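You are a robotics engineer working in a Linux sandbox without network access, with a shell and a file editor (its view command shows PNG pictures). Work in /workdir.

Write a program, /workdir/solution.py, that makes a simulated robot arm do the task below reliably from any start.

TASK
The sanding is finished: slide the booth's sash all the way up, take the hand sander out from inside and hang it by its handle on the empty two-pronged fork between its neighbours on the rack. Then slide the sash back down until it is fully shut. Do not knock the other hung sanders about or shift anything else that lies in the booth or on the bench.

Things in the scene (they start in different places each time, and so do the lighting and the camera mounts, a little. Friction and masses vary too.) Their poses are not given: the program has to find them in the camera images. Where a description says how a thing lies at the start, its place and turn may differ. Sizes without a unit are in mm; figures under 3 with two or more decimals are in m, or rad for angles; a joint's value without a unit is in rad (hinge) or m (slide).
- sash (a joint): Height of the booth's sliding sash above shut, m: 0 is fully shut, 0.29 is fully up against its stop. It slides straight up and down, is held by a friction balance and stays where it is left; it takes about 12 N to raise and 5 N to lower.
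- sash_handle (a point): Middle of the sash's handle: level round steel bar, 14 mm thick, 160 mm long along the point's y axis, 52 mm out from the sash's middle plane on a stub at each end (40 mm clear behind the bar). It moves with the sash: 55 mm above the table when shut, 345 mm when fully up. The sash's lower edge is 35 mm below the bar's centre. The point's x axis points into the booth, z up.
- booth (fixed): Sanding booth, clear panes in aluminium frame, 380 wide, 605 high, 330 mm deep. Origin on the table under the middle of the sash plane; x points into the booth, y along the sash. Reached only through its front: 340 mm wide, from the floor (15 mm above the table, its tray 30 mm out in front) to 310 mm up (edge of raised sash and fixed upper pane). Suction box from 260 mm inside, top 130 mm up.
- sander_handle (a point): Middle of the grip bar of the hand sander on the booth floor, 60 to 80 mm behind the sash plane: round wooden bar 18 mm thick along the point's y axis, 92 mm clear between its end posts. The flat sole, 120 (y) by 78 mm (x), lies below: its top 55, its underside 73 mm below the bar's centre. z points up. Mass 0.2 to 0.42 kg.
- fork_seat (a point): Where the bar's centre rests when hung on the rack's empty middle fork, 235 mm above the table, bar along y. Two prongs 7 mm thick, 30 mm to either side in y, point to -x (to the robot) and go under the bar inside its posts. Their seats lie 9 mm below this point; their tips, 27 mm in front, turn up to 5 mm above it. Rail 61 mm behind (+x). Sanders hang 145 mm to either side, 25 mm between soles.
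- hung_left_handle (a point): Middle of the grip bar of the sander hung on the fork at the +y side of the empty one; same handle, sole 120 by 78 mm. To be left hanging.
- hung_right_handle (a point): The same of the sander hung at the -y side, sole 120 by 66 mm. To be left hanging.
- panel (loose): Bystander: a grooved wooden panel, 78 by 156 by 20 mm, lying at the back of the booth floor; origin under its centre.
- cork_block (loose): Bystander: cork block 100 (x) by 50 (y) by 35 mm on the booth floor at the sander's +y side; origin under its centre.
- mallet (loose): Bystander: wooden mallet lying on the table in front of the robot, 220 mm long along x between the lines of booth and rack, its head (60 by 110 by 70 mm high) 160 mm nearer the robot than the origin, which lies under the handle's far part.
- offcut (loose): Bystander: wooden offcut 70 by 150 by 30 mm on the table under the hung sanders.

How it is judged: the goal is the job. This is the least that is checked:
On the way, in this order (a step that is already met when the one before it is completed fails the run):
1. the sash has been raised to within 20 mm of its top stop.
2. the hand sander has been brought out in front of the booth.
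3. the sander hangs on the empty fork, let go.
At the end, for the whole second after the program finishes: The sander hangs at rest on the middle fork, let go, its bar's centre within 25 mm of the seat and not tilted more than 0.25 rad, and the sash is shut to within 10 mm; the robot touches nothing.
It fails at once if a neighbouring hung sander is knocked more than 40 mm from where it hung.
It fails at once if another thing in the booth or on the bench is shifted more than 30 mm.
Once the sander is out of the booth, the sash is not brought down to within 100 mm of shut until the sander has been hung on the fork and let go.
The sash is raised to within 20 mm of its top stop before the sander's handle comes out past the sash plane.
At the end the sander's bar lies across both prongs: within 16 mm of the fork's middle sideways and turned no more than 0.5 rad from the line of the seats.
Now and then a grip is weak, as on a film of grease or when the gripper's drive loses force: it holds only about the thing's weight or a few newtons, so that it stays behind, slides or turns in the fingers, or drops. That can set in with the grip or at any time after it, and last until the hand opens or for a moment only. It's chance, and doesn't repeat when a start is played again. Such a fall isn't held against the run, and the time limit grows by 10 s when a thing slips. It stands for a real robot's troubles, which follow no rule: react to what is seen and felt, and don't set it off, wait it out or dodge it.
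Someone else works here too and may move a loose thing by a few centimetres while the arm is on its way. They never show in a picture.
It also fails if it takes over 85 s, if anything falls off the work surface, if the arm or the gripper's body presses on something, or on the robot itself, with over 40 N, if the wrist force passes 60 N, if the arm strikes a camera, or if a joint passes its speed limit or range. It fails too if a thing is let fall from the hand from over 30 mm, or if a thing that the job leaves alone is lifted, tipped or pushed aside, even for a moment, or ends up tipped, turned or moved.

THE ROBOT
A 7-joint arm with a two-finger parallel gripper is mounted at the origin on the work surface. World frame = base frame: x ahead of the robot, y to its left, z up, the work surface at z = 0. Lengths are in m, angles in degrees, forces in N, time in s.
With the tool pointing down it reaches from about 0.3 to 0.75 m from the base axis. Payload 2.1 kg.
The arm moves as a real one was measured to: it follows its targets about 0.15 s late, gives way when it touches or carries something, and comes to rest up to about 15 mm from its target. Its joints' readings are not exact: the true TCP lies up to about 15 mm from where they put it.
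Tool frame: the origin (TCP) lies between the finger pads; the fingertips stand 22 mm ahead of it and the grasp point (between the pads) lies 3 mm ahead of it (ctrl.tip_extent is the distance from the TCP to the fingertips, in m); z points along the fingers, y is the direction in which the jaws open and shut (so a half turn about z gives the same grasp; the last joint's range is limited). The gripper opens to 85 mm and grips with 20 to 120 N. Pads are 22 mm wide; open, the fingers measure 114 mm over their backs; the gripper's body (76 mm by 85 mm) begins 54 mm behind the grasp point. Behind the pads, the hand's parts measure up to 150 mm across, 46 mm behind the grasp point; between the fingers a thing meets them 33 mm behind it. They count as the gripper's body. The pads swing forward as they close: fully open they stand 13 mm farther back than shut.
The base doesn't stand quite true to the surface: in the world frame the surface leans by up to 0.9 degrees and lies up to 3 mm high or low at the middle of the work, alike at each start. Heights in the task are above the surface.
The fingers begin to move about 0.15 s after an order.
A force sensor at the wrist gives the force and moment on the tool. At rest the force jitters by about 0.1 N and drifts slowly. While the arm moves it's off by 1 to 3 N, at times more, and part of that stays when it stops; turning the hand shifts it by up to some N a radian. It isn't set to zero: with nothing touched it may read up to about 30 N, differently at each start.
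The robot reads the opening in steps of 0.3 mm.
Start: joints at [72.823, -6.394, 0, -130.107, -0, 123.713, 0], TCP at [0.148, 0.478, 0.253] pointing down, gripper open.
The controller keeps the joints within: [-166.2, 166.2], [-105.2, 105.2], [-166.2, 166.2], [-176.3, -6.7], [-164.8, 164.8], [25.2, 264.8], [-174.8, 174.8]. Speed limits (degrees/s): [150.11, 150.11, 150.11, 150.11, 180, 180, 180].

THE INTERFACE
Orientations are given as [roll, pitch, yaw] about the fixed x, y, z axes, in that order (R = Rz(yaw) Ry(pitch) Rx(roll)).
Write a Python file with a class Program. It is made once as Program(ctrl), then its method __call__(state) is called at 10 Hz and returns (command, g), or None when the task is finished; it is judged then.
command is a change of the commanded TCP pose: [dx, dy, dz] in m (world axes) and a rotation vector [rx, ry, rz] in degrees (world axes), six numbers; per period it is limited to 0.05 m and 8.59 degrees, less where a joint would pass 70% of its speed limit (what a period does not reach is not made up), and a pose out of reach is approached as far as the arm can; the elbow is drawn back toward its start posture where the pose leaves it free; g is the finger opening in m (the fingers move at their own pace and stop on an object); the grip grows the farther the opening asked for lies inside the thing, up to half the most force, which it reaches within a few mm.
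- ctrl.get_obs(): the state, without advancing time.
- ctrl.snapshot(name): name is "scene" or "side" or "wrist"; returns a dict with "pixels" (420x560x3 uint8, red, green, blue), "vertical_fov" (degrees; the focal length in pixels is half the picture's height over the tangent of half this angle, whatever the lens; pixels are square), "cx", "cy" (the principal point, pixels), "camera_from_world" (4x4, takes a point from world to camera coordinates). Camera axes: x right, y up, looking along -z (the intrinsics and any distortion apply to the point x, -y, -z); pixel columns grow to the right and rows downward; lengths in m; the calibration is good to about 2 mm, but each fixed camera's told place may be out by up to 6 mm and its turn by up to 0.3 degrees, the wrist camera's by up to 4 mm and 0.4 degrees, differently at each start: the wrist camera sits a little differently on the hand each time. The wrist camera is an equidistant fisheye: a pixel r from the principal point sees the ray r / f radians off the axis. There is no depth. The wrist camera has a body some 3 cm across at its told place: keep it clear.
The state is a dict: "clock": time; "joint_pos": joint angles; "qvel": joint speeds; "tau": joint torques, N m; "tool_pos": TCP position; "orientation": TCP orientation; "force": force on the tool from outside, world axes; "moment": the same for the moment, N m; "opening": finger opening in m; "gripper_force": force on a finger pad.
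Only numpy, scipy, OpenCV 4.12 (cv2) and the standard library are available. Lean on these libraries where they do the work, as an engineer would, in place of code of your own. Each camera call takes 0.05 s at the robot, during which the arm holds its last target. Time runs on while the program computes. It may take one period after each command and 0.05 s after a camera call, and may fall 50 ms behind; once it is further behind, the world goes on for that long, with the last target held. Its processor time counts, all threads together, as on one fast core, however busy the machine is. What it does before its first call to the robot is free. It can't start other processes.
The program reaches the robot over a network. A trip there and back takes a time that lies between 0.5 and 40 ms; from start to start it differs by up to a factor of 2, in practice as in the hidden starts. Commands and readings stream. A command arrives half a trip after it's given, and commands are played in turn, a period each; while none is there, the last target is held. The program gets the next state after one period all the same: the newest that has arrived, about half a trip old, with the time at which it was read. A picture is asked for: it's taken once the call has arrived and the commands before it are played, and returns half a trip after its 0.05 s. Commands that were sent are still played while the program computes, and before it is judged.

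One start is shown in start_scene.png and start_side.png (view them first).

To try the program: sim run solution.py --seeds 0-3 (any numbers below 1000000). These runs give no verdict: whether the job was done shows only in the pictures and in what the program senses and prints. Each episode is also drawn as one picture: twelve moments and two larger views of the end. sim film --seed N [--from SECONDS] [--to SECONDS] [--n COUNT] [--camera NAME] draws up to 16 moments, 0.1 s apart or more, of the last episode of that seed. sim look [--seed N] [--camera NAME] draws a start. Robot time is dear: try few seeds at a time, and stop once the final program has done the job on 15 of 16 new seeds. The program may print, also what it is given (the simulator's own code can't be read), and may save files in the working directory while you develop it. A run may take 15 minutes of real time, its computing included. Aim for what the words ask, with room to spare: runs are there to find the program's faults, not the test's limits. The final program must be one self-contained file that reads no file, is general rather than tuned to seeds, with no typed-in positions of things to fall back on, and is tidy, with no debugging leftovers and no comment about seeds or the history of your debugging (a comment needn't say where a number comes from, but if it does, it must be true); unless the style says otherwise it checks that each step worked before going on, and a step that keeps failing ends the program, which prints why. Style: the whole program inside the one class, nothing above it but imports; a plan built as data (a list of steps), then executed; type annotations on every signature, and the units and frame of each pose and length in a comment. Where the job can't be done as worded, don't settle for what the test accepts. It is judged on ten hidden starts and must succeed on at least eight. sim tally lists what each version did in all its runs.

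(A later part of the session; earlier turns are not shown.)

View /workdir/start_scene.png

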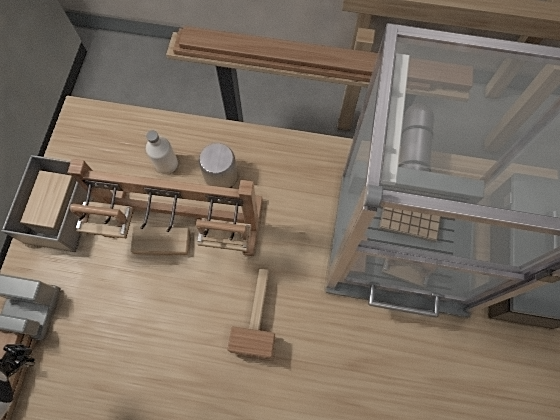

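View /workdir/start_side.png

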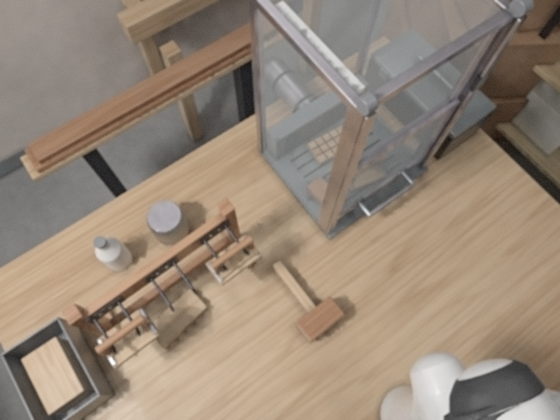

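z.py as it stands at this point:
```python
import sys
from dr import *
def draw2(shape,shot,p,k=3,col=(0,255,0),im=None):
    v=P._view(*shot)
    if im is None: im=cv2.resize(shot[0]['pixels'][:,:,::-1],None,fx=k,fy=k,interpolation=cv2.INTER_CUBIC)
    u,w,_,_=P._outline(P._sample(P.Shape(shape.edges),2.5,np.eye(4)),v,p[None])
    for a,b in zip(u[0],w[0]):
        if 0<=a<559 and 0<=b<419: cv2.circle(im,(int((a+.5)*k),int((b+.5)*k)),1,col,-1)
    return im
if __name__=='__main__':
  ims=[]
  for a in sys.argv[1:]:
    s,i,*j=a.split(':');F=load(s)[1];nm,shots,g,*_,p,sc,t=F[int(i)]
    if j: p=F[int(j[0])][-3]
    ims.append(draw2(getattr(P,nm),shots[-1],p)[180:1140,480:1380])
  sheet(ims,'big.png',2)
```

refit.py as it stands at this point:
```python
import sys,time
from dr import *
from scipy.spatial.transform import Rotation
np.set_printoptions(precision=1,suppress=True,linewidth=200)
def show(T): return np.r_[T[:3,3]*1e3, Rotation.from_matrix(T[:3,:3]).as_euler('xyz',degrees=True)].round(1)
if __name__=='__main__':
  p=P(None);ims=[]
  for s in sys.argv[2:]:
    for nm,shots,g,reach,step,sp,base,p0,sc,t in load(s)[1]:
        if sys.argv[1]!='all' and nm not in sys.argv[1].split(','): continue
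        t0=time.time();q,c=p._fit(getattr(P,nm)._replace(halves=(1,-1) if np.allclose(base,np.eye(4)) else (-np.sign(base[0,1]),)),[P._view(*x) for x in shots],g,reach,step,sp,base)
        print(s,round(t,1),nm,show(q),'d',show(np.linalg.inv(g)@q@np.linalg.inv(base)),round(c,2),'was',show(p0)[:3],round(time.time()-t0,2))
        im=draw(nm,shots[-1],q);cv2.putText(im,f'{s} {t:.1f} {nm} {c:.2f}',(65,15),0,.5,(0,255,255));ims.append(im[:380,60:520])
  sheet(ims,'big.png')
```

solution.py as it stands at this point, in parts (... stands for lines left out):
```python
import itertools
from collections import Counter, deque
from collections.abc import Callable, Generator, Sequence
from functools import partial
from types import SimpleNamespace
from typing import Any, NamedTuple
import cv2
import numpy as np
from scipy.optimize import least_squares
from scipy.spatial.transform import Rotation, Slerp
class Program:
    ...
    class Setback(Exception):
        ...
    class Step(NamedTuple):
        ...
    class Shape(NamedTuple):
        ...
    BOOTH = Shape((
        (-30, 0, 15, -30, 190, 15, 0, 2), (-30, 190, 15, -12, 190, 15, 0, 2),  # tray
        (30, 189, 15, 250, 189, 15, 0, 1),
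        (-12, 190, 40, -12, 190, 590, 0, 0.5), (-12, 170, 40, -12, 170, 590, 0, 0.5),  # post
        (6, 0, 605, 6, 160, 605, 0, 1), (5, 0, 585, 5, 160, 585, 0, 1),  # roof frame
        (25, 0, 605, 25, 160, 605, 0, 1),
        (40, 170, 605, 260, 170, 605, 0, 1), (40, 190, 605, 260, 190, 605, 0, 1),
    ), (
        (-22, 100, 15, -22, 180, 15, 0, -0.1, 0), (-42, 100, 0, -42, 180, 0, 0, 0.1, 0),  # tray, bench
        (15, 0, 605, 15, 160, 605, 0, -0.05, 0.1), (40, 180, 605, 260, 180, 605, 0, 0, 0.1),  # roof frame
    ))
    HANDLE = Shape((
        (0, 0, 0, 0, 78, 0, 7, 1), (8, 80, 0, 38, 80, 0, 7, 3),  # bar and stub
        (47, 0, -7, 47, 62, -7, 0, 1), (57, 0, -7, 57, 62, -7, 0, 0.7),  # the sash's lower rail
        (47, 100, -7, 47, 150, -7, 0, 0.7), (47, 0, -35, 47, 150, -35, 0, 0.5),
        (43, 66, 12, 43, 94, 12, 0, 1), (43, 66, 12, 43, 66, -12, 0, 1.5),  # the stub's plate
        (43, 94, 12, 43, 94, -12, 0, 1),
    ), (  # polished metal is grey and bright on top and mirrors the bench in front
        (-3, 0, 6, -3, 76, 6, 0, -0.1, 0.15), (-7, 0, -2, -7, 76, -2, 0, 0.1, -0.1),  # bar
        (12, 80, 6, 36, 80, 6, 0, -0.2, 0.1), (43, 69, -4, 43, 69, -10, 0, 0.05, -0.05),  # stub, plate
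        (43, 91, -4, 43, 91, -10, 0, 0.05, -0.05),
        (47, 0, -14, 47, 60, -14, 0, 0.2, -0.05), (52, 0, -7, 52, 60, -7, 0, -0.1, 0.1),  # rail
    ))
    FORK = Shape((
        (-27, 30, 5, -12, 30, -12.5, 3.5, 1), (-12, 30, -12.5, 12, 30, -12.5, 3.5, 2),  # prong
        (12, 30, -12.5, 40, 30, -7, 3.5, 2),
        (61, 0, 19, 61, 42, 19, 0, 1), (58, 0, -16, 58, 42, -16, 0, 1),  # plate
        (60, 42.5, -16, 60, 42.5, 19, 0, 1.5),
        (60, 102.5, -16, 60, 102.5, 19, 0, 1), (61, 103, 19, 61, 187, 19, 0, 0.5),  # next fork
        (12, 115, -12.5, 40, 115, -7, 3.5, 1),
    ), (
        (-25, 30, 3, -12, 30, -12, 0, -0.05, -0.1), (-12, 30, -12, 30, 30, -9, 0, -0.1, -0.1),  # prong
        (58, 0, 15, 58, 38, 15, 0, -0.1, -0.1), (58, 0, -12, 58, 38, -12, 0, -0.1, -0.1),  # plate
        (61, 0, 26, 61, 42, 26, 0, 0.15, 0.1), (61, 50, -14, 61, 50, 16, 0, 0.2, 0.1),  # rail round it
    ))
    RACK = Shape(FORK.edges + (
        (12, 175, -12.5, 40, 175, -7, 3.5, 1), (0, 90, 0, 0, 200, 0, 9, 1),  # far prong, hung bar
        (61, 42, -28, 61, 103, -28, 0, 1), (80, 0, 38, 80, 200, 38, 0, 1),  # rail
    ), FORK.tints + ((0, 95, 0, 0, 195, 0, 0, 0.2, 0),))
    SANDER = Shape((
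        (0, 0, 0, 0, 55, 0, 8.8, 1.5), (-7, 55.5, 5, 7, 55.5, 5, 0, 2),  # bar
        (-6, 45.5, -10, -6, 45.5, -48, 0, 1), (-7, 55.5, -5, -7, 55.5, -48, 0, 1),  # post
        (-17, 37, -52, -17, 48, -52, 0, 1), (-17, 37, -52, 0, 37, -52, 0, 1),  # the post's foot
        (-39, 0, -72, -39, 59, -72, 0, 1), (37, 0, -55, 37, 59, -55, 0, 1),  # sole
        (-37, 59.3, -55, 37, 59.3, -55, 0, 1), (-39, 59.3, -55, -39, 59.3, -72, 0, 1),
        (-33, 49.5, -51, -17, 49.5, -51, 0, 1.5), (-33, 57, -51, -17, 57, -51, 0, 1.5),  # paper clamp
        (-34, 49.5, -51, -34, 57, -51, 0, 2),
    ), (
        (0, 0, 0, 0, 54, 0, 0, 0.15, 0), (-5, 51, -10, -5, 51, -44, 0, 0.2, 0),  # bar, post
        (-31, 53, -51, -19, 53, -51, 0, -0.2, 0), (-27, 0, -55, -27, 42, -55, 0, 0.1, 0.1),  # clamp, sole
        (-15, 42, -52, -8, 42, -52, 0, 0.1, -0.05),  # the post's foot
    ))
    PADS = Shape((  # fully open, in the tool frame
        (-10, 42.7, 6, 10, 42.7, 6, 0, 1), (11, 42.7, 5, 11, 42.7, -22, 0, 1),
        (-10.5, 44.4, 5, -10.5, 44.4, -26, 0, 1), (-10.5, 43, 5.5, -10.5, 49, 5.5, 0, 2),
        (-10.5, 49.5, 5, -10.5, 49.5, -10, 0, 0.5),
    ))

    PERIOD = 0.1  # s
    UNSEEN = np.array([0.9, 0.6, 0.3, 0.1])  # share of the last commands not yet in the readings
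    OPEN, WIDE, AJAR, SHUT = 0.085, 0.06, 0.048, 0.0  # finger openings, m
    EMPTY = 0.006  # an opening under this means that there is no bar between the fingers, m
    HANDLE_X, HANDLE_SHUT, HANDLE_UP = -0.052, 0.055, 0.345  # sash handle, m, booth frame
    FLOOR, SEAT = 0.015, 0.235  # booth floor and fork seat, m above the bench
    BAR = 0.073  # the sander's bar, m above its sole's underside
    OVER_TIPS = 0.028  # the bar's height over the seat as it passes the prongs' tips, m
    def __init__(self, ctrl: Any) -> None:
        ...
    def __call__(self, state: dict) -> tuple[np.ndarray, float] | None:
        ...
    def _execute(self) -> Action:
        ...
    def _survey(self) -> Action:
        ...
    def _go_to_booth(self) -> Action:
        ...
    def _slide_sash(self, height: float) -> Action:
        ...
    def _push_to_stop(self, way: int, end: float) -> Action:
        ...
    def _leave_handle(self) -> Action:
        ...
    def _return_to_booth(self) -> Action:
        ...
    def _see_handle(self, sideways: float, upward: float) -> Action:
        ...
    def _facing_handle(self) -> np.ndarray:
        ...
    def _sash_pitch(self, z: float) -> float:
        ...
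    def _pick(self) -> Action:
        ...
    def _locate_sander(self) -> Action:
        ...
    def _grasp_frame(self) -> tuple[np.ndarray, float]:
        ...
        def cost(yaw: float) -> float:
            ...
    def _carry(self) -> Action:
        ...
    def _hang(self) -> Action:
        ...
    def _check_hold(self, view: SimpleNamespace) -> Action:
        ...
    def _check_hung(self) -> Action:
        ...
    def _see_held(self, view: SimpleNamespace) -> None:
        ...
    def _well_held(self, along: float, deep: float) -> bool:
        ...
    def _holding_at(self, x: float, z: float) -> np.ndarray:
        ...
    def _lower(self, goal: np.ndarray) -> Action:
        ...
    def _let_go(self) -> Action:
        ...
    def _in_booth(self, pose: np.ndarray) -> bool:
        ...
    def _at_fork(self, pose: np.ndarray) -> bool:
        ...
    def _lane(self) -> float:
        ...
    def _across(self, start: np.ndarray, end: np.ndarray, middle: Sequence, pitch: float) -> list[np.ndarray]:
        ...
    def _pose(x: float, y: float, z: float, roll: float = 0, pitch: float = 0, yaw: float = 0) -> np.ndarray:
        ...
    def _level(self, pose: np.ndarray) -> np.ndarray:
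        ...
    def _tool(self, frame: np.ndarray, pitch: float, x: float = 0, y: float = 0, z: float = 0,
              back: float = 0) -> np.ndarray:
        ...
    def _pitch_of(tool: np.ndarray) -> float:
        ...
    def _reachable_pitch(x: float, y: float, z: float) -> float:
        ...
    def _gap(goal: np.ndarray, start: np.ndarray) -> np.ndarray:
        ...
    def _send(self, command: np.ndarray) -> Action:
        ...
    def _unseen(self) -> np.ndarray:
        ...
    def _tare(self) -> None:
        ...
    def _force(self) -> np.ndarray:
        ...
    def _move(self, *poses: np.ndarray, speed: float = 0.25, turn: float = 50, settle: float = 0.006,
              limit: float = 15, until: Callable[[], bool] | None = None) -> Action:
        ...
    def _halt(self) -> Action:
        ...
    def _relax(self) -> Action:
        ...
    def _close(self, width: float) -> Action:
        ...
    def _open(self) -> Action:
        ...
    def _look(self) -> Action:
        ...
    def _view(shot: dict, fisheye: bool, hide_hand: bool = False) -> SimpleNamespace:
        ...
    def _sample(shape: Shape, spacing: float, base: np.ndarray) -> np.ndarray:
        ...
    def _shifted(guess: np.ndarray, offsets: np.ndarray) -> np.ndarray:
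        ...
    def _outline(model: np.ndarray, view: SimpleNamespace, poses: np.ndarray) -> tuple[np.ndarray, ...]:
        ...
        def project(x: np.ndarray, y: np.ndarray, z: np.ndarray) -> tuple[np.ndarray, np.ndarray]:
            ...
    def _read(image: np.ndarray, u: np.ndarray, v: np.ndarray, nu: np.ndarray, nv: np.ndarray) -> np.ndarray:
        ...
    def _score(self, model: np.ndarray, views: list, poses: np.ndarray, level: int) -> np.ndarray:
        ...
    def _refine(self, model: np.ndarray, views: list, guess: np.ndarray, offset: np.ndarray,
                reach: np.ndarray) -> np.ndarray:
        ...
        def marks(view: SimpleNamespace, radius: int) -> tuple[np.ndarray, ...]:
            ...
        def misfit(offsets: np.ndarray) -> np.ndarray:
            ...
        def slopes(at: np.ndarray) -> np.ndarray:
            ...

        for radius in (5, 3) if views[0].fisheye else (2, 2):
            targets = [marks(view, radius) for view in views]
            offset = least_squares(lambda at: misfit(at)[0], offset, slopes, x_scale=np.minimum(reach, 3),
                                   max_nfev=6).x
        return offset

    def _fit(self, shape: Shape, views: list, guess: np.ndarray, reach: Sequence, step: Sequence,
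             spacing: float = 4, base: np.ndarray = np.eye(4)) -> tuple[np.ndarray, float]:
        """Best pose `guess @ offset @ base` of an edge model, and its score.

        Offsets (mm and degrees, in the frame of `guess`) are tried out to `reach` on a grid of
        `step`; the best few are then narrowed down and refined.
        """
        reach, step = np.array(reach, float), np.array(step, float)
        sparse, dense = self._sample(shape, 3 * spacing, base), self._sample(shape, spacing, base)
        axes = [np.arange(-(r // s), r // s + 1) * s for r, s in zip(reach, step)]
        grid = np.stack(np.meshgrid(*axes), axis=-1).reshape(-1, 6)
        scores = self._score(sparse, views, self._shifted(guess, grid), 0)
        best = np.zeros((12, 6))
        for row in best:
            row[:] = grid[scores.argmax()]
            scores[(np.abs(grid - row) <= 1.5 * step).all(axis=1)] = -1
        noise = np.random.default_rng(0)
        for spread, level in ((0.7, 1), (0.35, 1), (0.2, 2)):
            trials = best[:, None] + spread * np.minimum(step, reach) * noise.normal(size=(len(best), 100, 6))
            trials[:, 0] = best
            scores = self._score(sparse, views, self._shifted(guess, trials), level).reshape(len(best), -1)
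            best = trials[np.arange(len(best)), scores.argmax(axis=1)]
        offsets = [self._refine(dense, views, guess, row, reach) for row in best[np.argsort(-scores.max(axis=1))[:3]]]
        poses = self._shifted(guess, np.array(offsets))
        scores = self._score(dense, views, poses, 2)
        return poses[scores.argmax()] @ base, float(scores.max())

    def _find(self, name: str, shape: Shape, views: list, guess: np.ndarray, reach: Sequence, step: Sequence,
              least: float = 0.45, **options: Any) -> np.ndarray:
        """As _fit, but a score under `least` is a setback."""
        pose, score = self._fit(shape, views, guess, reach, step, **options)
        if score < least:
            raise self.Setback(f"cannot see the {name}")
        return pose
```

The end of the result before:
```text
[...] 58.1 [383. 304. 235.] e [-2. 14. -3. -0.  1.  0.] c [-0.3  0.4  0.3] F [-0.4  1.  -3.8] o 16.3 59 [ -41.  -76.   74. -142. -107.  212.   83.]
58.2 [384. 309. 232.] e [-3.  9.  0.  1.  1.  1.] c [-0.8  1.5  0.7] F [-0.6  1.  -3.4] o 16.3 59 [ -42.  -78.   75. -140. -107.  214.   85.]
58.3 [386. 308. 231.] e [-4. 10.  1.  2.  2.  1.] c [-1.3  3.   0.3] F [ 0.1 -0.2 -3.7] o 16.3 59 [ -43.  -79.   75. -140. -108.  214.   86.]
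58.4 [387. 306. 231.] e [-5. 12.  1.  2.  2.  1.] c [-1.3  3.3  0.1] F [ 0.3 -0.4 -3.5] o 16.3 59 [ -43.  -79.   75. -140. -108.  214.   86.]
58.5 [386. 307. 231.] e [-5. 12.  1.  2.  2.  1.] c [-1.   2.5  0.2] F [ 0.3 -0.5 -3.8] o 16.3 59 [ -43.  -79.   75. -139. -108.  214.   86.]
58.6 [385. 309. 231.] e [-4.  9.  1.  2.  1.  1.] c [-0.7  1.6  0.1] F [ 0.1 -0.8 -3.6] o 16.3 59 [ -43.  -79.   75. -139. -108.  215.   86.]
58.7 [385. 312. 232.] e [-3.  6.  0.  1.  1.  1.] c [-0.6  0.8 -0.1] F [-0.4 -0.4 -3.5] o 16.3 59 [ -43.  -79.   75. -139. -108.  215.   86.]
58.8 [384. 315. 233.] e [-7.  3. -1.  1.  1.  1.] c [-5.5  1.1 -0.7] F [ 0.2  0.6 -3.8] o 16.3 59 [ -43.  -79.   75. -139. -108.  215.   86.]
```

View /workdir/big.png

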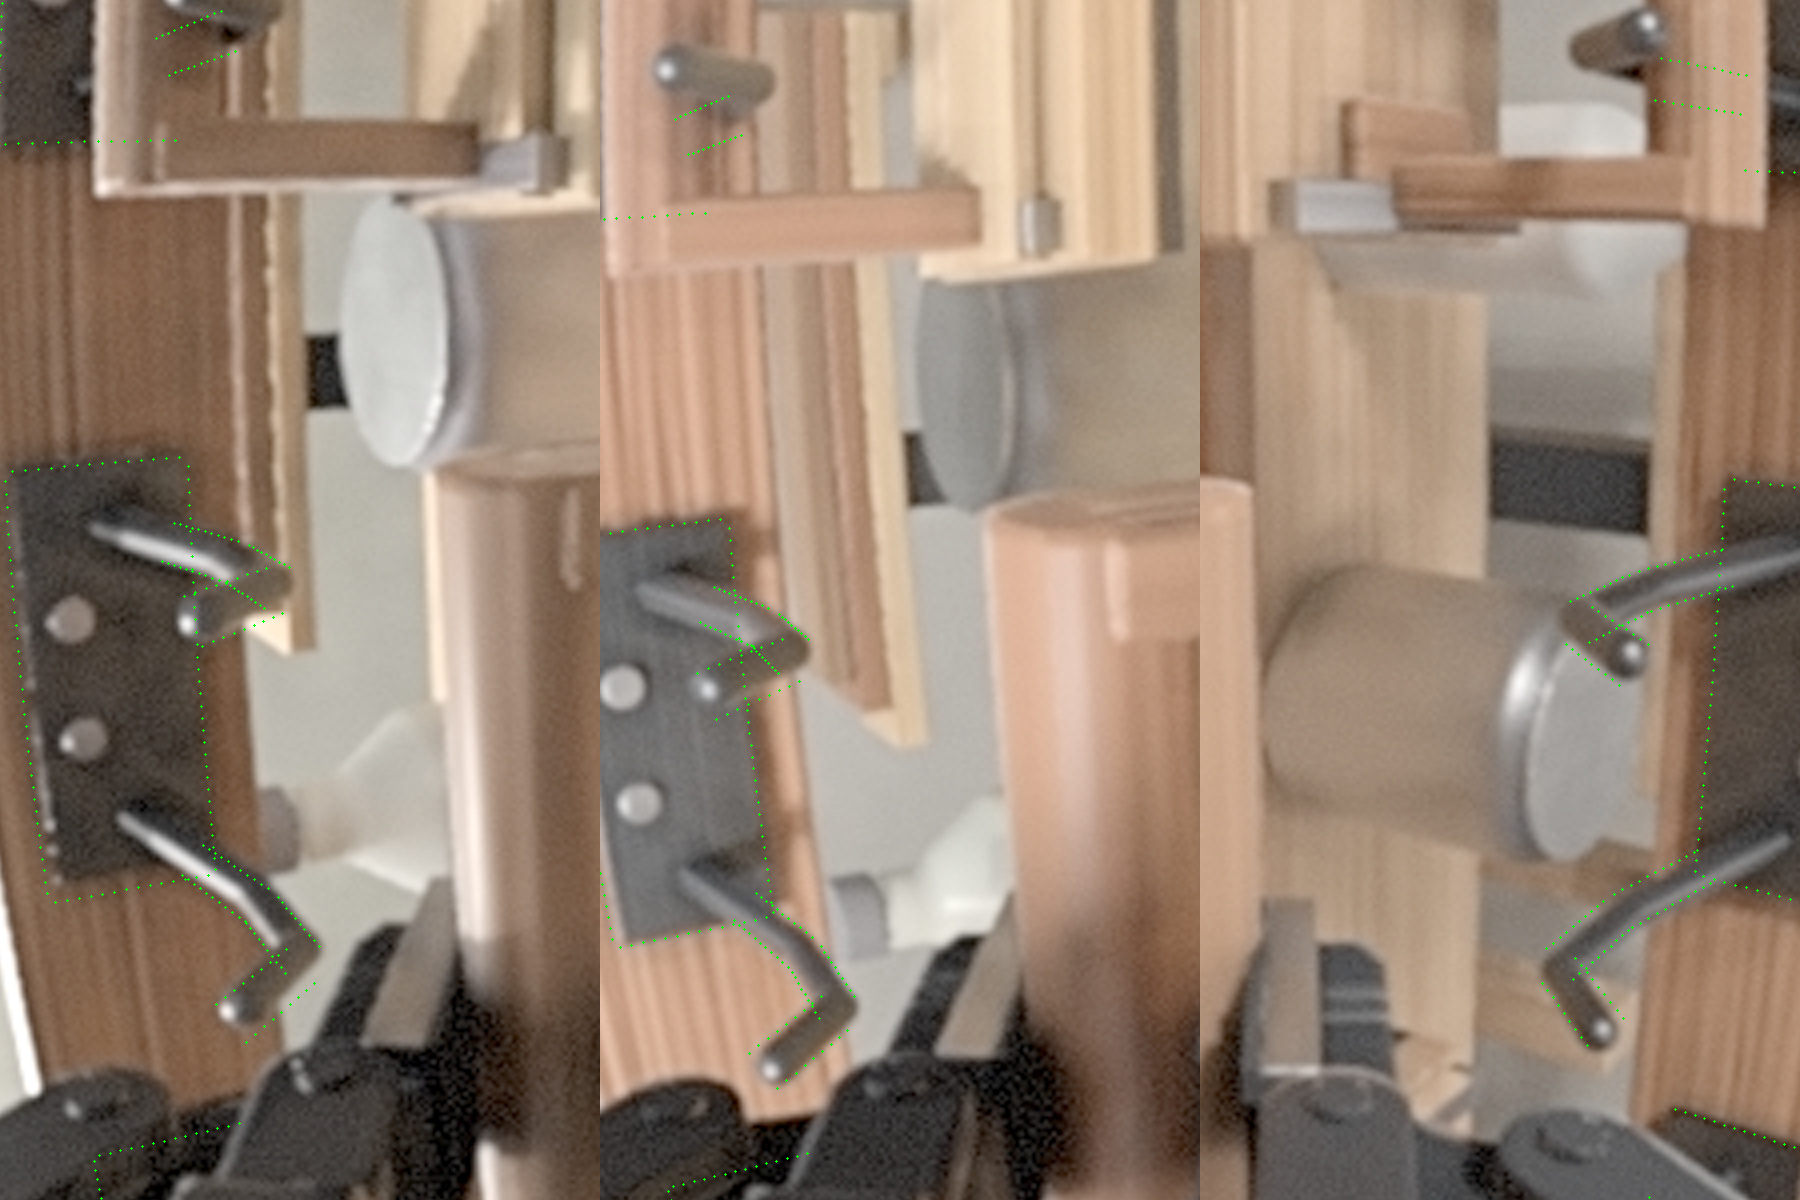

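```bash
cd /workdir && export OMP_NUM_THREADS=1; cat > ba3.py <<'E'
from z import *
from refit import show
from scipy.optimize import least_squares
L={('3',21,110,40,0):dict(pt=(12,465),pb=(190,457),Fpt=(58,882),root=(95,518),b2=(222,562),b1=(272,588),tip=(190,622),Froot=(122,815),Fb2=(252,897),Fb1=(300,955),Ftip=(235,1012),sc=(70,620),Fsc=(82,740)),
('1',9,110,40,600):dict(pb=(728,518),Fpt=(622,946),root=(645,585),b2=(755,625),b1=(790,652),tip=(710,688),Froot=(688,875),Fb2=(795,955),Fb1=(840,1010),Ftip=(775,1070),sc=(622,688),Fsc=(640,803)),
('0',9,260,40,1200):dict(pb=(1727,478),Fpb=(1697,882),b2=(1660,585),b1=(1580,612),tip=(1628,658),Froot=(1785,835),Fb2=(1630,908),Fb1=(1560,970),Ftip=(1600,1028))}
D0=dict(pt=((58,42.5,19),(1,4,4)),pb=((58,42.5,-16),(1,4,4)),root=((58,30,-3),(1,.1,6)),b2=((12,30,-12.5),(5,.1,.3)),b1=((-12,30,-12.5),(5,.1,.3)),tip=((-27,30,5),(1,.1,2)),sc=((57,12,8),(2,5,5)))
K=list(L);V={};G={}
for k in K:
    f=load(k[0])[1][k[1]];V[k]=P._view(*f[1][-1]);G[k]=f[2]
n=3*len(D0)
def res(x,verbose=False):
    d=dict(zip(D0,x[:n].reshape(-1,3)));out=[]
    for k,v in D0.items(): out+=list((d[k]-v[0])/v[1])
    for j,k in enumerate(K):
        o=x[n+6*j:][:6];out+=list(o/[8,8,8,1,1,1.5]);T=P._shifted(G[k],o)[0];v=V[k];sg=1 if k[0]=='0' else -1
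        for nm,(u,w) in L[k].items():
            q=d[nm.lstrip('F')]/1000*[1,sg*(-1 if nm[0]=='F' else 1),1];c=(v.from_world@T@[*q,1])[:3];r=np.hypot(*c[:2])
            e=c[:2]/r*np.arctan2(r,c[2])*v.focal+v.centre-[(u-k[4]+.5)/4-.5+k[2],(w+.5)/4-.5+k[3]];out+=list(e/.8)
            if verbose: print(nm,e.round(1),end=' ')
        if verbose: print('\n',k,o.round(1),show(T))
    return np.array(out)
x=least_squares(res,np.r_[np.ravel([v[0] for v in D0.values()]),np.zeros(18)],loss='soft_l1').x
res(x,True);print(dict(zip(D0,x[:n].reshape(-1,3).round(1))))
E
python3 ba3.py; python3 - <<'E'
from z import *
ims=[]
for s,i,j in [(0,11,9),(1,11,9),(0,9,9),(1,9,9),(0,12,9),(1,12,9)]:
    F=load(s)[1];ims.append(cv2.resize(F[i][1][-1][0]['pixels'][:,:,::-1],None,fx=1.5,fy=1.5,interpolation=cv2.INTER_CUBIC))
sheet(ims,'big.png',2)
E
```

View /workdir/big.png

```text
pt [0.1 0.5] pb [-0.7 -1. ] Fpt [-0.2  0.7] root [0.7 0.5] b2 [ 0.2 -1. ] b1 [-0.4  0.2] tip [1.5 0. ] Froot [0.7 0. ] Fb2 [-0.7 -0.5] Fb1 [-0.5  0. ] Ftip [-0.1  0.2] sc [0.1 0.1] Fsc [ 0.  -0.1] 
 ('3', 21, 110, 40, 0) [-9.4 -3.7  6.5 -0.8  0.1 -2.3] [492.4 315.4 242.3  -0.8   0.1  -1.5]
pb [0.3 0. ] Fpt [0.2 0. ] root [-0.1  0.6] b2 [-0.3 -0.7] b1 [0.2 0.1] tip [0.2 0.2] Froot [-0.5  0.2] Fb2 [ 0.9 -0.7] Fb1 [-0.1  0.3] Ftip [-0.6 -0.1] sc [-0.  -0.2] Fsc [-0.1  0. ] 
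 ('1', 9, 110, 40, 600) [-2.6  5.4  3.5 -0.8 -0.1  0. ] [484.6 318.5 240.1  -0.8  -0.1  -2.7]
pb [ 0.2 -0. ] Fpb [-0.2 -2.2] b2 [-1.6  0. ] b1 [0.1 1.1] tip [ 0.5 -0.9] Froot [0.3 0.7] Fb2 [-0.1  0.8] Fb1 [-0.2 -0.6] Ftip [0.1 0.2] 
 ('0', 9, 260, 40, 1200) [ 1.   4.4 -2.1 -0.3 -0.5  1.1] [ 598.4 -234.1  232.3   -0.3   -0.5    0.5]
{'pt': array([58.6, 41.9, 16.2]), 'pb': array([ 56.6,  41.5, -17.7]), 'root': array([59.4, 30. ,  0.1]), 'b2': array([ 11.5,  30. , -12.2]), 'b1': array([-14. ,  30. , -12.7]), 'tip': array([-27.5,  30. ,   2.3]), 'sc': array([56.7, 11.9,  7.5])}
```

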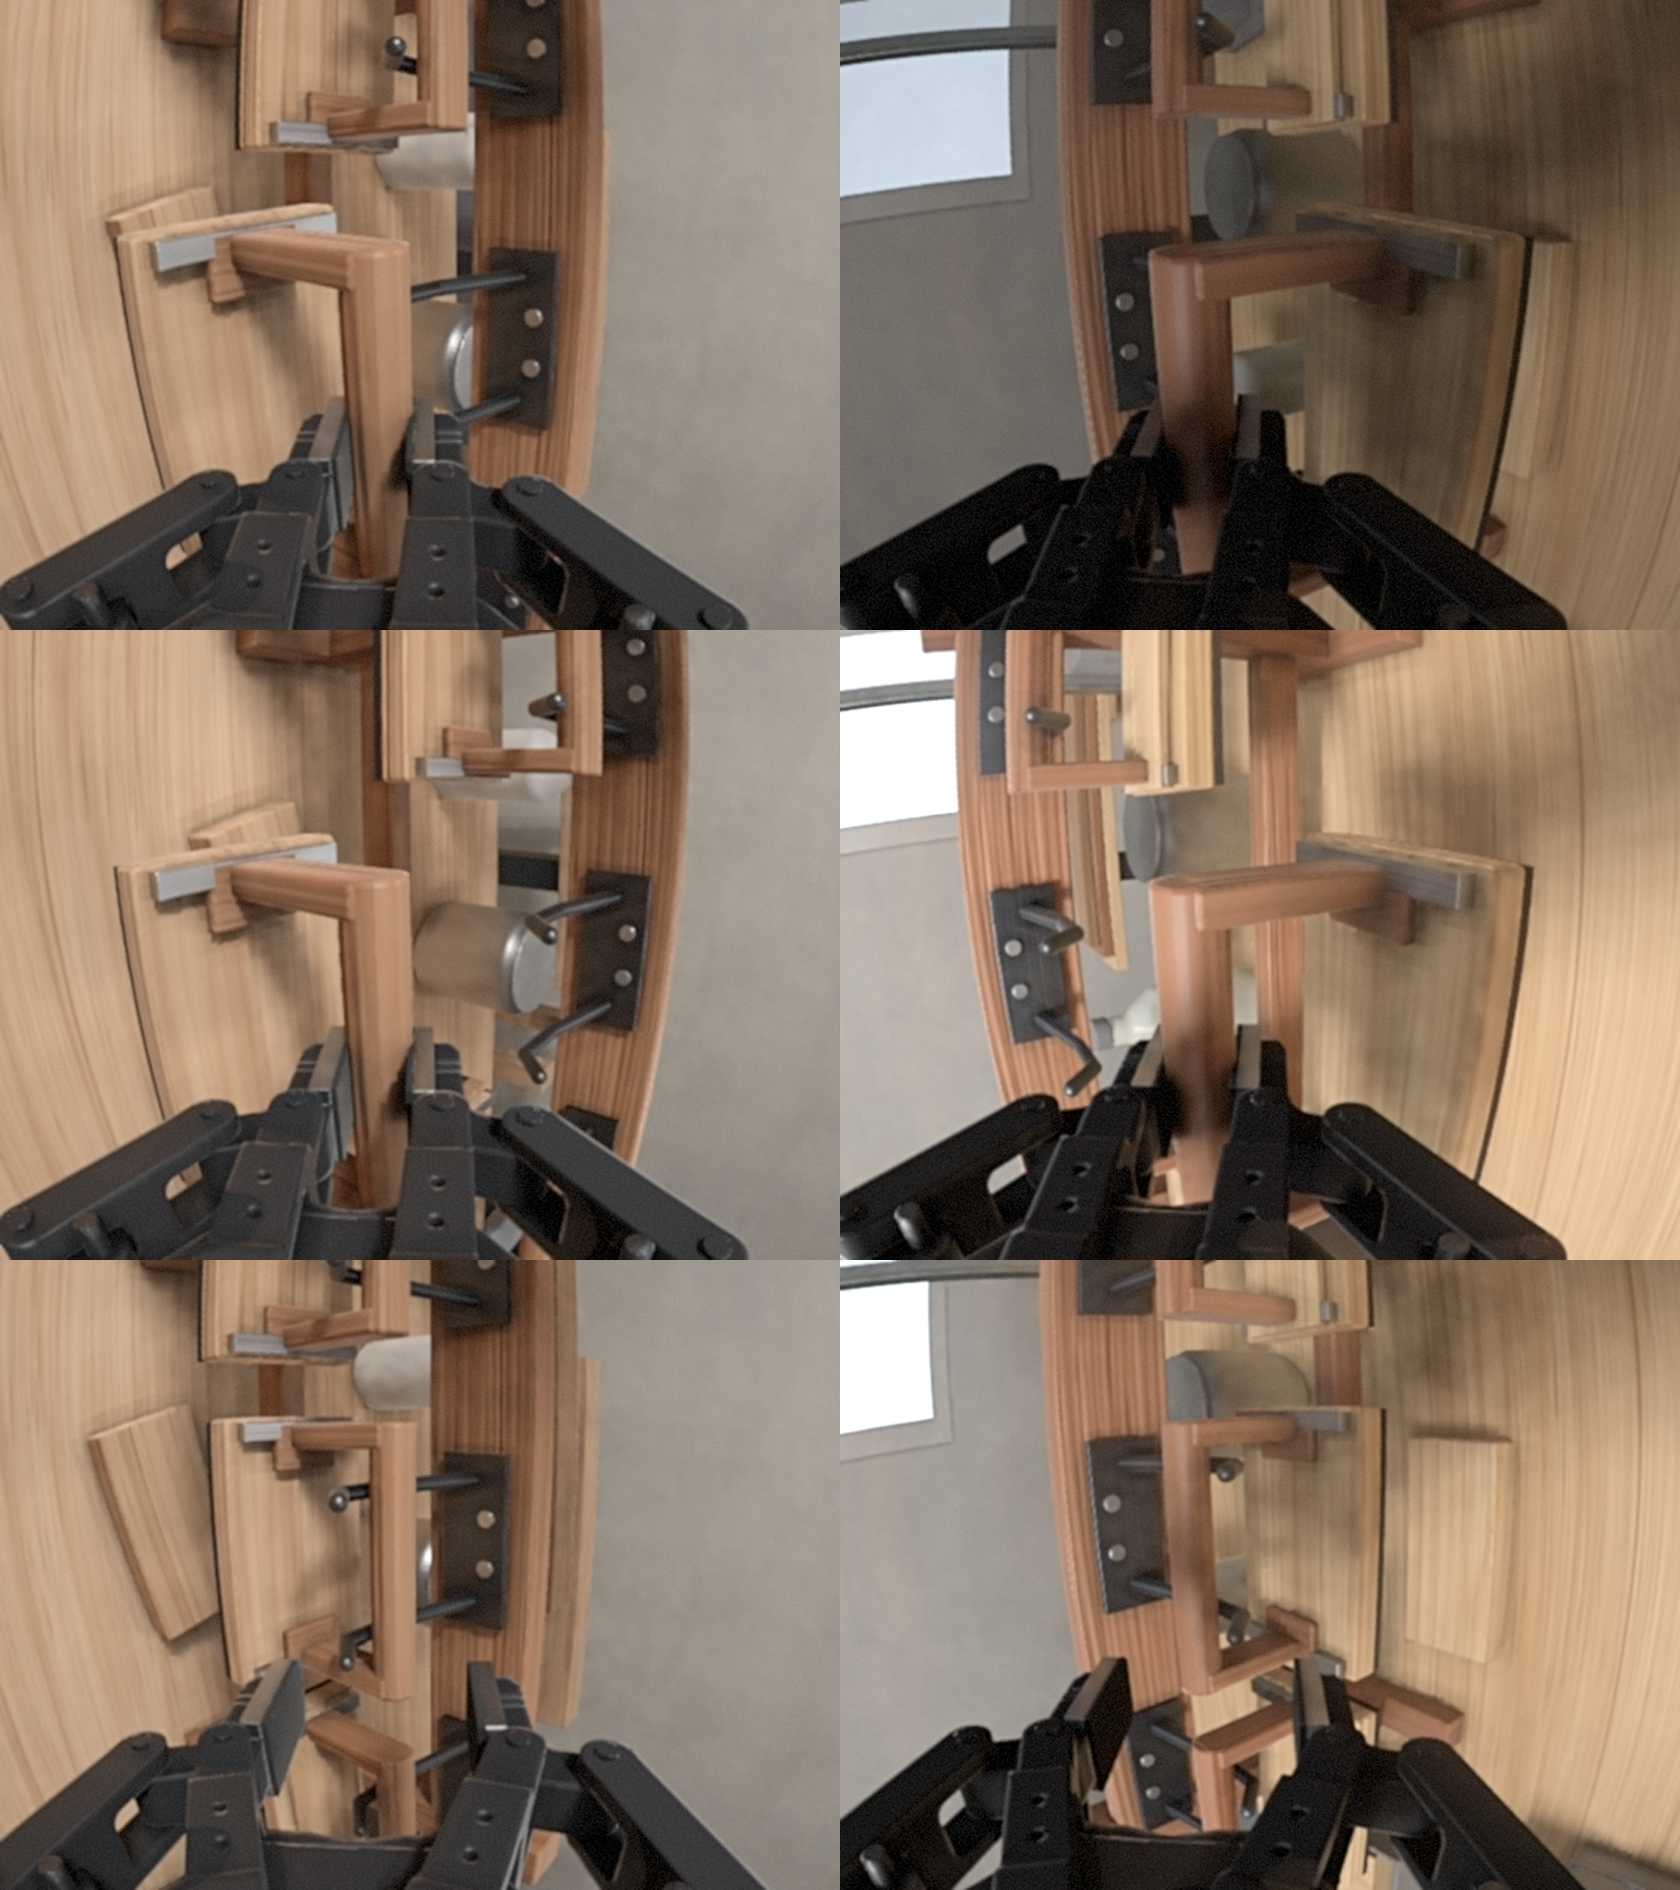

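```bash
cd /workdir && export OMP_NUM_THREADS=1; cp solution.py sol_v5.py; python3 - <<'E'
s=open('solution.py').read()
a=s.index('    FORK = Shape((');b=s.index('    PADS = Shape((')
s=s[:a]+'''    FORK = Shape((
        (-27.5, 30, 2.5, -14, 30, -12.5, 3.3, 1), (-14, 30, -12.5, 12, 30, -12.5, 3.3, 1.5),  # prong
        (12, 30, -12.5, 40, 30, -5, 3.3, 1.5),
        (59, 0, 17, 59, 42, 17, 0, 1), (57, 0, -17.5, 57, 42, -17.5, 0, 1),  # plate
        (58, 42, -17, 58, 42, 17, 0, 2.5), (57, 11, 7.5, 57, 13, 7.5, 4, 3),  # its end, a screw
        (58, 103, 0, 58, 103, 17, 0, 1.5), (59, 103, 17, 59, 187, 17, 0, 0.4),  # next plate
    ), (
        (-26, 30, 1, -14, 30, -12, 0, -0.05, -0.05), (-12, 30, -12, 30, 30, -8, 0, -0.1, -0.05),  # prong
        (57, 0, 14, 57, 38, 14, 0, -0.1, -0.1), (57, 0, -13, 57, 20, -13, 0, -0.1, -0.1),  # plate
        (57, 39, -14, 57, 39, 14, 0, -0.15, -0.05), (57, 11, 7.5, 57, 13, 7.5, 0, 0, 0.1),  # its end, a screw
        (61, 0, 23, 61, 42, 23, 0, 0.15, 0.1), (61, 47, -14, 61, 47, 16, 0, 0.2, 0.1),  # rail round it
    ))
    RACK = Shape(FORK.edges + (
        (12, 115, -12.5, 40, 115, -5, 3.3, 1), (12, 175, -12.5, 40, 175, -5, 3.3, 1),  # next prongs
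        (0, 90, 0, 0, 200, 0, 9, 1),  # hung bar
        (61, 42, -28, 61, 103, -28, 0, 1), (80, 0, 38, 80, 200, 38, 0, 1),  # rail
    ), FORK.tints + ((0, 95, 0, 0, 195, 0, 0, 0.2, 0),))
    SANDER = Shape((
        (0, 0, 0, 0, 55, 0, 8.6, 1.5), (-8, 55.4, 2, 0, 55.4, 8, 0, 1.5),  # bar
        (0, 50.7, -14, 0, 50.7, -42, 6, 1),  # post
        (-18.4, 38, -47.5, -18.4, 47, -47.5, 0, 1), (-18, 37.2, -47.5, 5, 37.2, -47.5, 0, 1),  # its foot
        (-39, 0, -67, -39, 58, -67, 0, 1), (-38.7, 0, -55.5, -38.7, 58, -55.5, 0, 0.4),  # sole
        (38.7, 0, -55.5, 38.7, 42, -55.5, 0, 1),
        (-37, 59, -60, 37, 59, -60, 0, 0.3), (-39, 58.5, -55, -39, 58.5, -70, 0, 1),
        (-33, 49.3, -49.3, -19, 49.3, -49.3, 0, 1.5), (-33, 57.1, -49.3, -10, 57.1, -49.3, 0, 1.5),  # paper clamp
        (-33.6, 50, -49.3, -33.6, 57, -49.3, 0, 1.5),
    ), (
        (0, 0, 0, 0, 54, 0, 7, 0.1, 0), (0, 0, 0, 0, 44, 0, 10.5, -0.1, 0),  # bar and what is round it
        (-8, 51, -10, -8, 51, -42, 0, 0.2, 0), (0, 50.7, -16, 0, 50.7, -34, 9, -0.05, 0),  # post, likewise
        (-16, 42, -47.5, -9, 42, -47.5, 0, 0.1, -0.05), (-32, 53, -49, -20, 53, -49, 0, -0.2, 0),  # foot, clamp
        (-27, 0, -55, -27, 42, -55, 0, 0.1, 0.05), (-39, 0, -63, -39, 58, -63, 0, 0.05, 0.1),  # sole
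        (-39, 0, -70, -39, 58, -70, 0, -0.05, -0.15),  # paper
    ))
'''+s[b:]
a=s.index('    def _fit(');b=s.index('    def _find(')
s=s[:a]+'''    def _fit(self, shape: Shape, views: list, guess: np.ndarray, reach: Sequence, step: Sequence,
             spacing: float = 4, base: np.ndarray = np.eye(4), trust: float = 0) -> tuple[np.ndarray, float]:
        """Best pose `guess @ offset @ base` of an edge model, and its score.

        Offsets (mm and degrees, in the frame of `guess`) are tried out to `reach` on a grid of `step`;
        the best are then narrowed down and refined. An offset as large as its reach costs `trust`.
        """
        def cost(offsets: np.ndarray, model: np.ndarray, level: int) -> np.ndarray:
            return (trust * ((offsets.T / reach) ** 2).sum(axis=-1)
                    - self._score(model, views, self._shifted(guess, offsets.T), level))

        reach, step = np.array(reach, float), np.array(step, float)
        sparse, dense = self._sample(shape, 3 * spacing, base), self._sample(shape, spacing, base)
        axes = [np.arange(-(r // s), r // s + 1) * s for r, s in zip(reach, step)]
        grid = np.stack(np.meshgrid(*axes), axis=-1).reshape(-1, 6)
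        best = grid[np.argsort(cost(grid.T, sparse, 0))[:40]]
        scatter = np.minimum(step / 2, reach) * np.random.default_rng(0).uniform(-1, 1, best.shape)
        search = differential_evolution(cost, Bounds(-reach, reach), (dense, 1), init=np.r_[best, best + scatter],
                                        strategy="randtobest1bin", recombination=0.9, maxiter=40, tol=0.005,
                                        vectorized=True, updating="deferred", polish=False, seed=0)
        pose = self._shifted(guess, self._refine(dense, views, guess, search.x, reach))
        return pose[0] @ base, float(self._score(dense, views, pose, 2)[0])

'''+s[b:]
s=s.replace("import least_squares","import Bounds, differential_evolution, least_squares")
open('solution.py','w').write(s)
E
cat t3.py; cat > rf.py <<'E'
import sys,time
from z import *
from refit import show
p=P(None)
for s in sys.argv[2:]:
  for i,(nm,shots,g,r,step,sp,base,p0,sc,t) in enumerate(load(s)[1]):
    if nm not in sys.argv[1].split(','): continue
    held=not np.allclose(base,np.eye(4));r=list(r);kw={}
    if nm=='SANDER' and not held and r[0]!=32: g=p._level(g);r[3]=r[4]=1.5;r[2]=6 if r[0]==48 else 15
    if held: kw=dict(trust=.15)
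    if nm=='FORK': r[5]=3
    t0=time.time();q,c=p._fit(getattr(P,nm)._replace(halves=(-np.sign(base[0,1]),) if held else (1,-1)),[P._view(*x) for x in shots],g,r,step,sp,base,**kw)
    print(s,i,nm,'H' if held else ' ',show(q),'d',show(np.linalg.inv(g)@q@np.linalg.inv(base)),round(c,2),'was',show(p0)[:3],round(sc,2),round(time.time()-t0,2))
E
python3 rf.py SANDER,FORK,HANDLE,PADS,BOOTH,RACK 0 1 2 3
```

```text
from refit import *;from u import starts
p=P(None);F=pickle.load(open('fixed.pkl','rb'))
for o,(b0,h0,r0) in zip(starts(),F):
    V=[P._view(o[n],False) for n in('scene','side')];a=P._pose(.55,0,0)
    b,sb=p._fit(P.BOOTH,V,a,(160,420,3,.5,.5,16),(8,12,9,9,9,4),20);r,sr=p._fit(P.RACK,V,a@P._pose(0,0,.235),(160,420,3,.5,.5,20),(8,8,9,9,9,4),10)
    print(show(b),round(sb,2),show(b)-show(b0),show(r),round(sr,2),(show(r)-show(r0))[:3])
for s in (0,1):
    sn=pickle.load(open(f'd/ex_00{s}.pkl','rb'))[1]
    for ii in ((1,),(2,),(4,),(5,),(1,4),(5,4)):
        q,c=p._fit(P.HANDLE,[P._view(sn[i][2],True,True) for i in ii],F[s][0]@P._pose(-.052,0,.105),(28,28,72,.7,.7,2),(4,4,4,9,9,9));print(s,ii,show(q),round(c,2))
0 0 PADS   [147.  480.1 251.7 180.    0.3  72.8] d [ 2.2 -1.3 -0.7 -0.  -0.  -0. ] 0.68 was [147.  480.1 251.7] 0.68 0.07
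0 1 BOOTH   [577.2 223.2  -2.1   0.2   0.1  -4.3] d [ 27.2 223.2  -2.1   0.2   0.1  -4.3] 0.57 was [577.2 223.2  -2.2] 0.57 0.49
0 2 RACK   [ 597.2 -238.7  234.8   -0.    -0.1   -0.3] d [  47.2 -238.7   -0.2   -0.    -0.1   -0.3] 0.61 was [ 597.4 -238.4  234.4] 0.76 0.7
0 3 HANDLE   [532.2 226.5 123.2  -0.1   0.   -3. ] d [ 6.9 -0.2 20.4 -0.1  0.   1.3] 1.01 was [532.2 226.5 123.2] 1.01 0.19
0 4 HANDLE   [530.7 226.9 121.1  -0.    0.   -2.8] d [-1.5  0.4 -2.1 -0.   0.   0.2] 0.99 was [530.6 226.9 121.1] 0.99 0.09
0 5 HANDLE   [533.6 224.1 348.6  -0.1  -0.5  -2.7] d [ 3.2 -2.7 -2.1 -0.1 -0.5  0.1] 1.06 was [533.6 224.1 348.6] 1.06 0.12
0 6 SANDER   [649.9 160.8  90.4  -0.3   0.  -13.5] d [  7.2 -57.7   4.6  -0.3   0.  -10.8] 1.3 was [652.2 160.4  88.8] 1.06 0.54
0 7 SANDER   [654.4 159.1  87.7   0.1   0.7 -12.9] d [ 2.4 -0.7 -1.   0.1  0.7  2.6] 1.24 was [650.2 160.2  91.7] 1.04 0.13
0 8 SANDER H [655.3 162.5 110.6   0.7  -1.1 -12.9] d [-0.4  0.   5.7  0.9 -0.7 -0.1] 1.17 was [657.1 161.  108.6] 1.01 0.18
0 9 FORK   [ 594.9 -233.9  233.3   -0.4    0.1    0.4] d [-2.5  4.5 -1.1 -0.4  0.1  1. ] 0.97 was [ 599.9 -236.2  229.7] 0.87 0.07
0 10 SANDER H [ 485.3 -226.9  227.     0.9   -1.8    1.2] d [-0.2 -0.2  5.3  1.1 -1.5  0.1] 1.14 was [ 485.4 -227.3  226.7] 1.06 0.19
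0 11 SANDER H [ 536.9 -237.8  255.5    2.9   -0.7    4.5] d [-0.1 -0.1  5.8  0.7 -1.7  0.1] 1.17 was [ 539.3 -238.3  253.2] 1.04 0.17
0 12 SANDER   [ 589.7 -238.   237.6   -1.    -2.9   -1.4] d [-10.3  -1.7   7.9  -1.   -2.9  -2.2] 1.04 was [ 593.1 -238.2  234.5] 0.96 0.77
0 13 HANDLE   [534.2 222.9 349.   -0.   -0.4  -2.8] d [ 0.7 -1.2  0.4 -0.  -0.4 -0.1] 1.1 was [534.3 222.9 348.9] 1.1 0.1
0 14 HANDLE   [529.7 227.5  54.4   0.   -0.3  -2.9] d [-4.9  4.4 -3.8  0.  -0.3 -0.1] 0.86 was [529.5 227.5  54.7] 0.86 0.09
1 0 PADS   [ 150.7  478.3  251.  -180.     0.3   72.8] d [ 1.6  2.8 -0.1  0.   0.   0. ] 0.73 was [150.7 478.3 251. ] 0.73 0.09
1 1 BOOTH   [ 568.6 -138.5   -2.5    0.2    0.     4.3] d [  18.6 -138.5   -2.5    0.2    0.     4.3] 0.57 was [ 568.8 -138.3   -2.4] 0.57 0.62
1 2 RACK   [488.1 313.4 236.5  -0.   -0.   -3.3] d [-61.9 313.4   1.5  -0.   -0.   -3.3] 0.81 was [486.9 313.  236.6] 0.96 1.05
1 3 HANDLE   [ 520.9 -145.6   57.6   -0.2   -0.5    5.6] d [  3.7  -3.7 -45.   -0.2  -0.5   1.2] 0.87 was [ 520.9 -145.6   57.6] 0.87 0.27
1 4 HANDLE   [ 521.  -141.8   57.9   -0.1   -0.1    5.3] d [ 0.4  3.8  0.2 -0.1 -0.1 -0.3] 0.93 was [ 521.1 -141.7   57.7] 0.93 0.14
1 5 HANDLE   [ 523.7 -148.5  346.8   -0.4   -0.5    5.7] d [ 1.9 -6.9 -3.7 -0.4 -0.5  0.4] 0.79 was [ 523.8 -148.5  346.7] 0.79 0.14
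1 6 SANDER   [ 649.2 -153.1   93.6   -0.2   -0.3   12.1] d [ 12.3 -17.1   8.   -0.2  -0.3   6.3] 1.25 was [ 650.8 -153.6   92.9] 1.08 0.56
1 7 SANDER   [ 647.8 -155.7   89.9   -0.8   -0.    11.6] d [-3.4 -1.4 -3.  -0.8 -0.  -1.4] 0.9 was [ 655.6 -153.5   86.8] 0.8 0.16
1 8 SANDER H [ 653.3 -158.1  110.4   -0.4   -1.6    9.8] d [-1.1 -0.2 -3.7 -1.2 -0.6 -0.1] 0.99 was [ 653.6 -156.8  110.5] 0.87 0.23
1 9 FORK   [489.2 319.1 239.9  -0.3  -0.1  -2.4] d [ 2.   6.2  3.3 -0.3 -0.1  0.3] 1.27 was [486.8 320.1 238.8] 0.99 0.1
1 10 SANDER H [370.6 316.1 222.2  -1.    3.3  -4.5] d [-1.2 -0.1 -4.3  2.1  0.6 -0.1] 1.05 was [371.2 317.  222.1] 0.9 0.22
1 11 SANDER H [419.7 324.4 264.6  -2.   -1.6  -6.2] d [-1.2  0.  -6.1 -1.9 -1.  -0.2] 0.96 was [420.2 325.3 264.5] 0.83 0.22
1 12 SANDER   [489.1 321.5 241.4  -1.4   0.2  -3.4] d [ 2.2  1.6  2.6 -1.4  0.2 -0.4] 1.11 was [490.9 321.4 240.5] 0.99 0.92
1 13 HANDLE   [ 525.8 -148.8  344.    -0.1   -0.5    5.9] d [ 1.9 -0.5 -2.7 -0.1 -0.5  0.1] 0.81 was [ 525.9 -148.8  343.9] 0.81 0.11
1 14 HANDLE   [ 523.8 -143.9   57.    -0.1   -0.5    5.6] d [-1.6  5.1  2.7 -0.1 -0.5 -0.3] 0.89 was [ 524.8 -143.9   56. ] 0.9 0.13
2 0 PADS   [ 148.1  480.5  249.6 -180.     0.3   72.8] d [ 2.9 -0.4  1.3  0.   0.   0. ] 0.67 was [148.1 480.5 249.7] 0.67 0.08
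2 1 BOOTH   [468.4 223.4  -3.    0.2   0.3  -3.8] d [-81.6 223.4  -3.    0.2   0.3  -3.8] 0.58 was [469.7 223.   -2.7] 0.58 0.54
2 2 RACK   [ 478.2 -258.8  234.6    0.     0.    -2.9] d [ -71.8 -258.8   -0.4    0.     0.    -2.9] 0.5 was [ 479.1 -259.   234.5] 0.67 0.66
2 3 HANDLE   [415.6 221.5 106.    0.   -0.7  -2.6] d [-1.9 -5.   3.7  0.  -0.7  1. ] 0.98 was [415.6 221.5 105.9] 0.98 0.16
2 4 HANDLE   [414.4 221.5 103.4  -0.   -0.1  -2.4] d [-1.2 -0.  -2.5 -0.  -0.1  0.2] 0.84 was [414.6 221.6 103.6] 0.85 0.08
2 5 HANDLE   [417.2 217.6 351.1   0.   -0.7  -2.5] d [ 2.8 -3.9 -1.3  0.  -0.7  0.1] 0.81 was [417.1 217.5 351.2] 0.81 0.11
3 0 PADS   [147.5 477.4 252.1 180.    0.3  72.8] d [-0.2 -0.1 -1.2  0.   0.   0. ] 0.7 was [147.4 477.4 252.2] 0.7 0.04
3 1 BOOTH   [ 534.7 -153.    -0.9   -0.2    0.2    1. ] d [ -15.3 -153.    -0.9   -0.2    0.2    1. ] 0.58 was [ 534.9 -153.    -0.7] 0.58 0.42
3 2 RACK   [500.3 319.6 236.   -0.    0.   -0.8] d [-49.7 319.6   1.   -0.    0.   -0.8] 0.53 was [501.8 319.2 235.8] 0.75 0.75
3 3 HANDLE   [ 486.5 -157.3   65.5   -0.2   -0.8    2. ] d [  3.6  -3.5 -38.8  -0.2  -0.8   1.1] 1.0 was [ 487.  -157.1   64.9] 1.01 0.21
3 4 HANDLE   [ 485.8 -151.1   63.8   -0.2   -0.3    1.6] d [-1.   6.1 -1.1 -0.2 -0.3 -0.4] 1.02 was [ 485.7 -151.1   63.9] 1.02 0.11
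3 5 HANDLE   [ 482.8 -158.8  341.9   -0.3   -0.3    1.7] d [-3.2 -7.6 -3.7 -0.3 -0.3  0.1] 0.97 was [ 482.9 -158.8  341.9] 0.98 0.13
3 6 SANDER   [ 605.7 -168.6   89.9   -0.3   -0.7    4. ] d [ 10.4 -13.3   2.6  -0.3  -0.7   2.3] 1.23 was [ 608.5 -168.6   88.4] 1.03 0.63
3 7 SANDER   [ 603.8 -172.4   90.9   -0.5   -0.1    3.7] d [-4.9 -3.5  2.6 -0.5 -0.1 -0.2] 0.97 was [ 615.4 -171.2   77.3] 0.85 0.19
3 8 SANDER H [ 603.1 -172.3  105.1   -2.5    1.2    2.9] d [  0.6  -0.1 -11.8   1.1  -4.4  -0. ] 0.96 was [ 602.4 -172.1  105.9] 0.83 0.27
3 9 SANDER   [ 593.6 -166.3   92.2   -0.4   -0.1    3.9] d [ -1.6 -10.7   4.9  -0.4  -0.1   2.2] 1.3 was [ 597.1 -166.    90.3] 1.04 0.67
3 10 SANDER   [ 596.  -169.6   88.5   -0.6   -0.9    3.4] d [-1.4 -3.5 -1.7 -0.6 -0.9 -0.6] 1.0 was [ 601.1 -168.9   83.2] 0.84 0.18
3 11 SANDER H [ 594.  -170.5  108.1   -3.1    0.8    3.5] d [-0.1 -0.2 -5.9  1.  -5.  -0. ] 1.05 was [ 593.9 -169.8  108.5] 0.93 0.26
3 12 SANDER   [ 584.6 -165.3   92.8   -0.1    0.2    4.5] d [-10.6  -9.5   5.5  -0.1   0.2   2.8] 1.28 was [ 587.3 -164.9   91.5] 1.05 0.66
3 13 SANDER   [ 586.2 -167.9   90.2   -1.    -0.1    3.5] d [-1.3 -2.9 -1.3 -1.  -0.1 -1.2] 1.08 was [ 590.1 -167.1   83.4] 0.9 0.15
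3 14 SANDER H [ 583.6 -171.3  108.6   -1.8    0.2    3.9] d [-2.1  0.2 -5.7 -0.  -0.8 -0.3] 1.16 was [ 583.  -171.   109.2] 0.96 0.21
3 15 SANDER   [ 576.3 -162.4   92.5   -0.1    0.2    4.1] d [-18.8  -6.3   5.2  -0.1   0.2   2.4] 1.36 was [ 579.5 -161.8   90.4] 1.09 0.68
3 16 SANDER   [ 577.8 -164.9   90.3   -1.     0.1    3.2] d [-2.  -3.  -0.1 -1.   0.1 -0.6] 1.1 was [ 586.  -163.8   81.4] 0.88 0.2
3 17 SANDER H [ 577.2 -167.1  108.9   -1.5    1.     3.6] d [-1.5  0.2 -9.1  0.9 -0.4 -0.2] 1.11 was [ 574.2 -167.2  110.5] 0.93 0.25
3 18 SANDER   [ 567.3 -158.6   93.3   -0.1   -0.9    4. ] d [-27.7  -2.2   6.   -0.1  -0.9   2.3] 1.33 was [ 570.9 -157.9   90.9] 1.08 0.67
3 19 SANDER   [ 568.5 -160.7   91.7   -0.9   -0.5    3.2] d [-2.5 -2.7  0.8 -0.9 -0.5 -0.9] 1.06 was [ 570.1 -160.2   90.8] 0.9 0.2
3 20 SANDER H [ 570.1 -163.8  112.2   -2.     1.7    3.5] d [-1.8 -0.   2.   1.6 -1.2 -0.2] 1.21 was [ 573.7 -162.5  107.8] 0.9 0.25
3 21 FORK   [491.  314.9 243.   -0.1   0.1  -0.3] d [-10.8  -4.1   7.2  -0.1   0.1  -1.2] 0.88 was [487.4 315.2 241.9] 0.77 0.11
3 22 SANDER H [384.9 312.8 232.   -2.3  -0.2  -0.9] d [-1.9 -0.2  1.1  0.8  0.4 -0.1] 1.03 was [402.1 314.2 221.5] 0.95 0.26
3 23 SANDER   [354.7 317.2  82.6   0.2   1.7  -0.4] d [-13.8   0.7  -5.4   0.2   1.7  -0.4] 1.06 was [359.6 317.3  77.4] 0.98 0.68
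3 24 SANDER   [353.7 317.2  79.4  -0.4  -0.3  -1. ] d [-5.9 -0.   2.  -0.4 -0.3 -2.5] 0.81 was [349.  317.4  83.2] 0.86 0.18
3 25 SANDER H [352.2 314.7 103.7   1.2  -0.9   0.3] d [-3.3 -0.3  6.7 -0.3  0.9 -0.1] 1.12 was [363.7 315.5  94.8] 1.01 0.25
```

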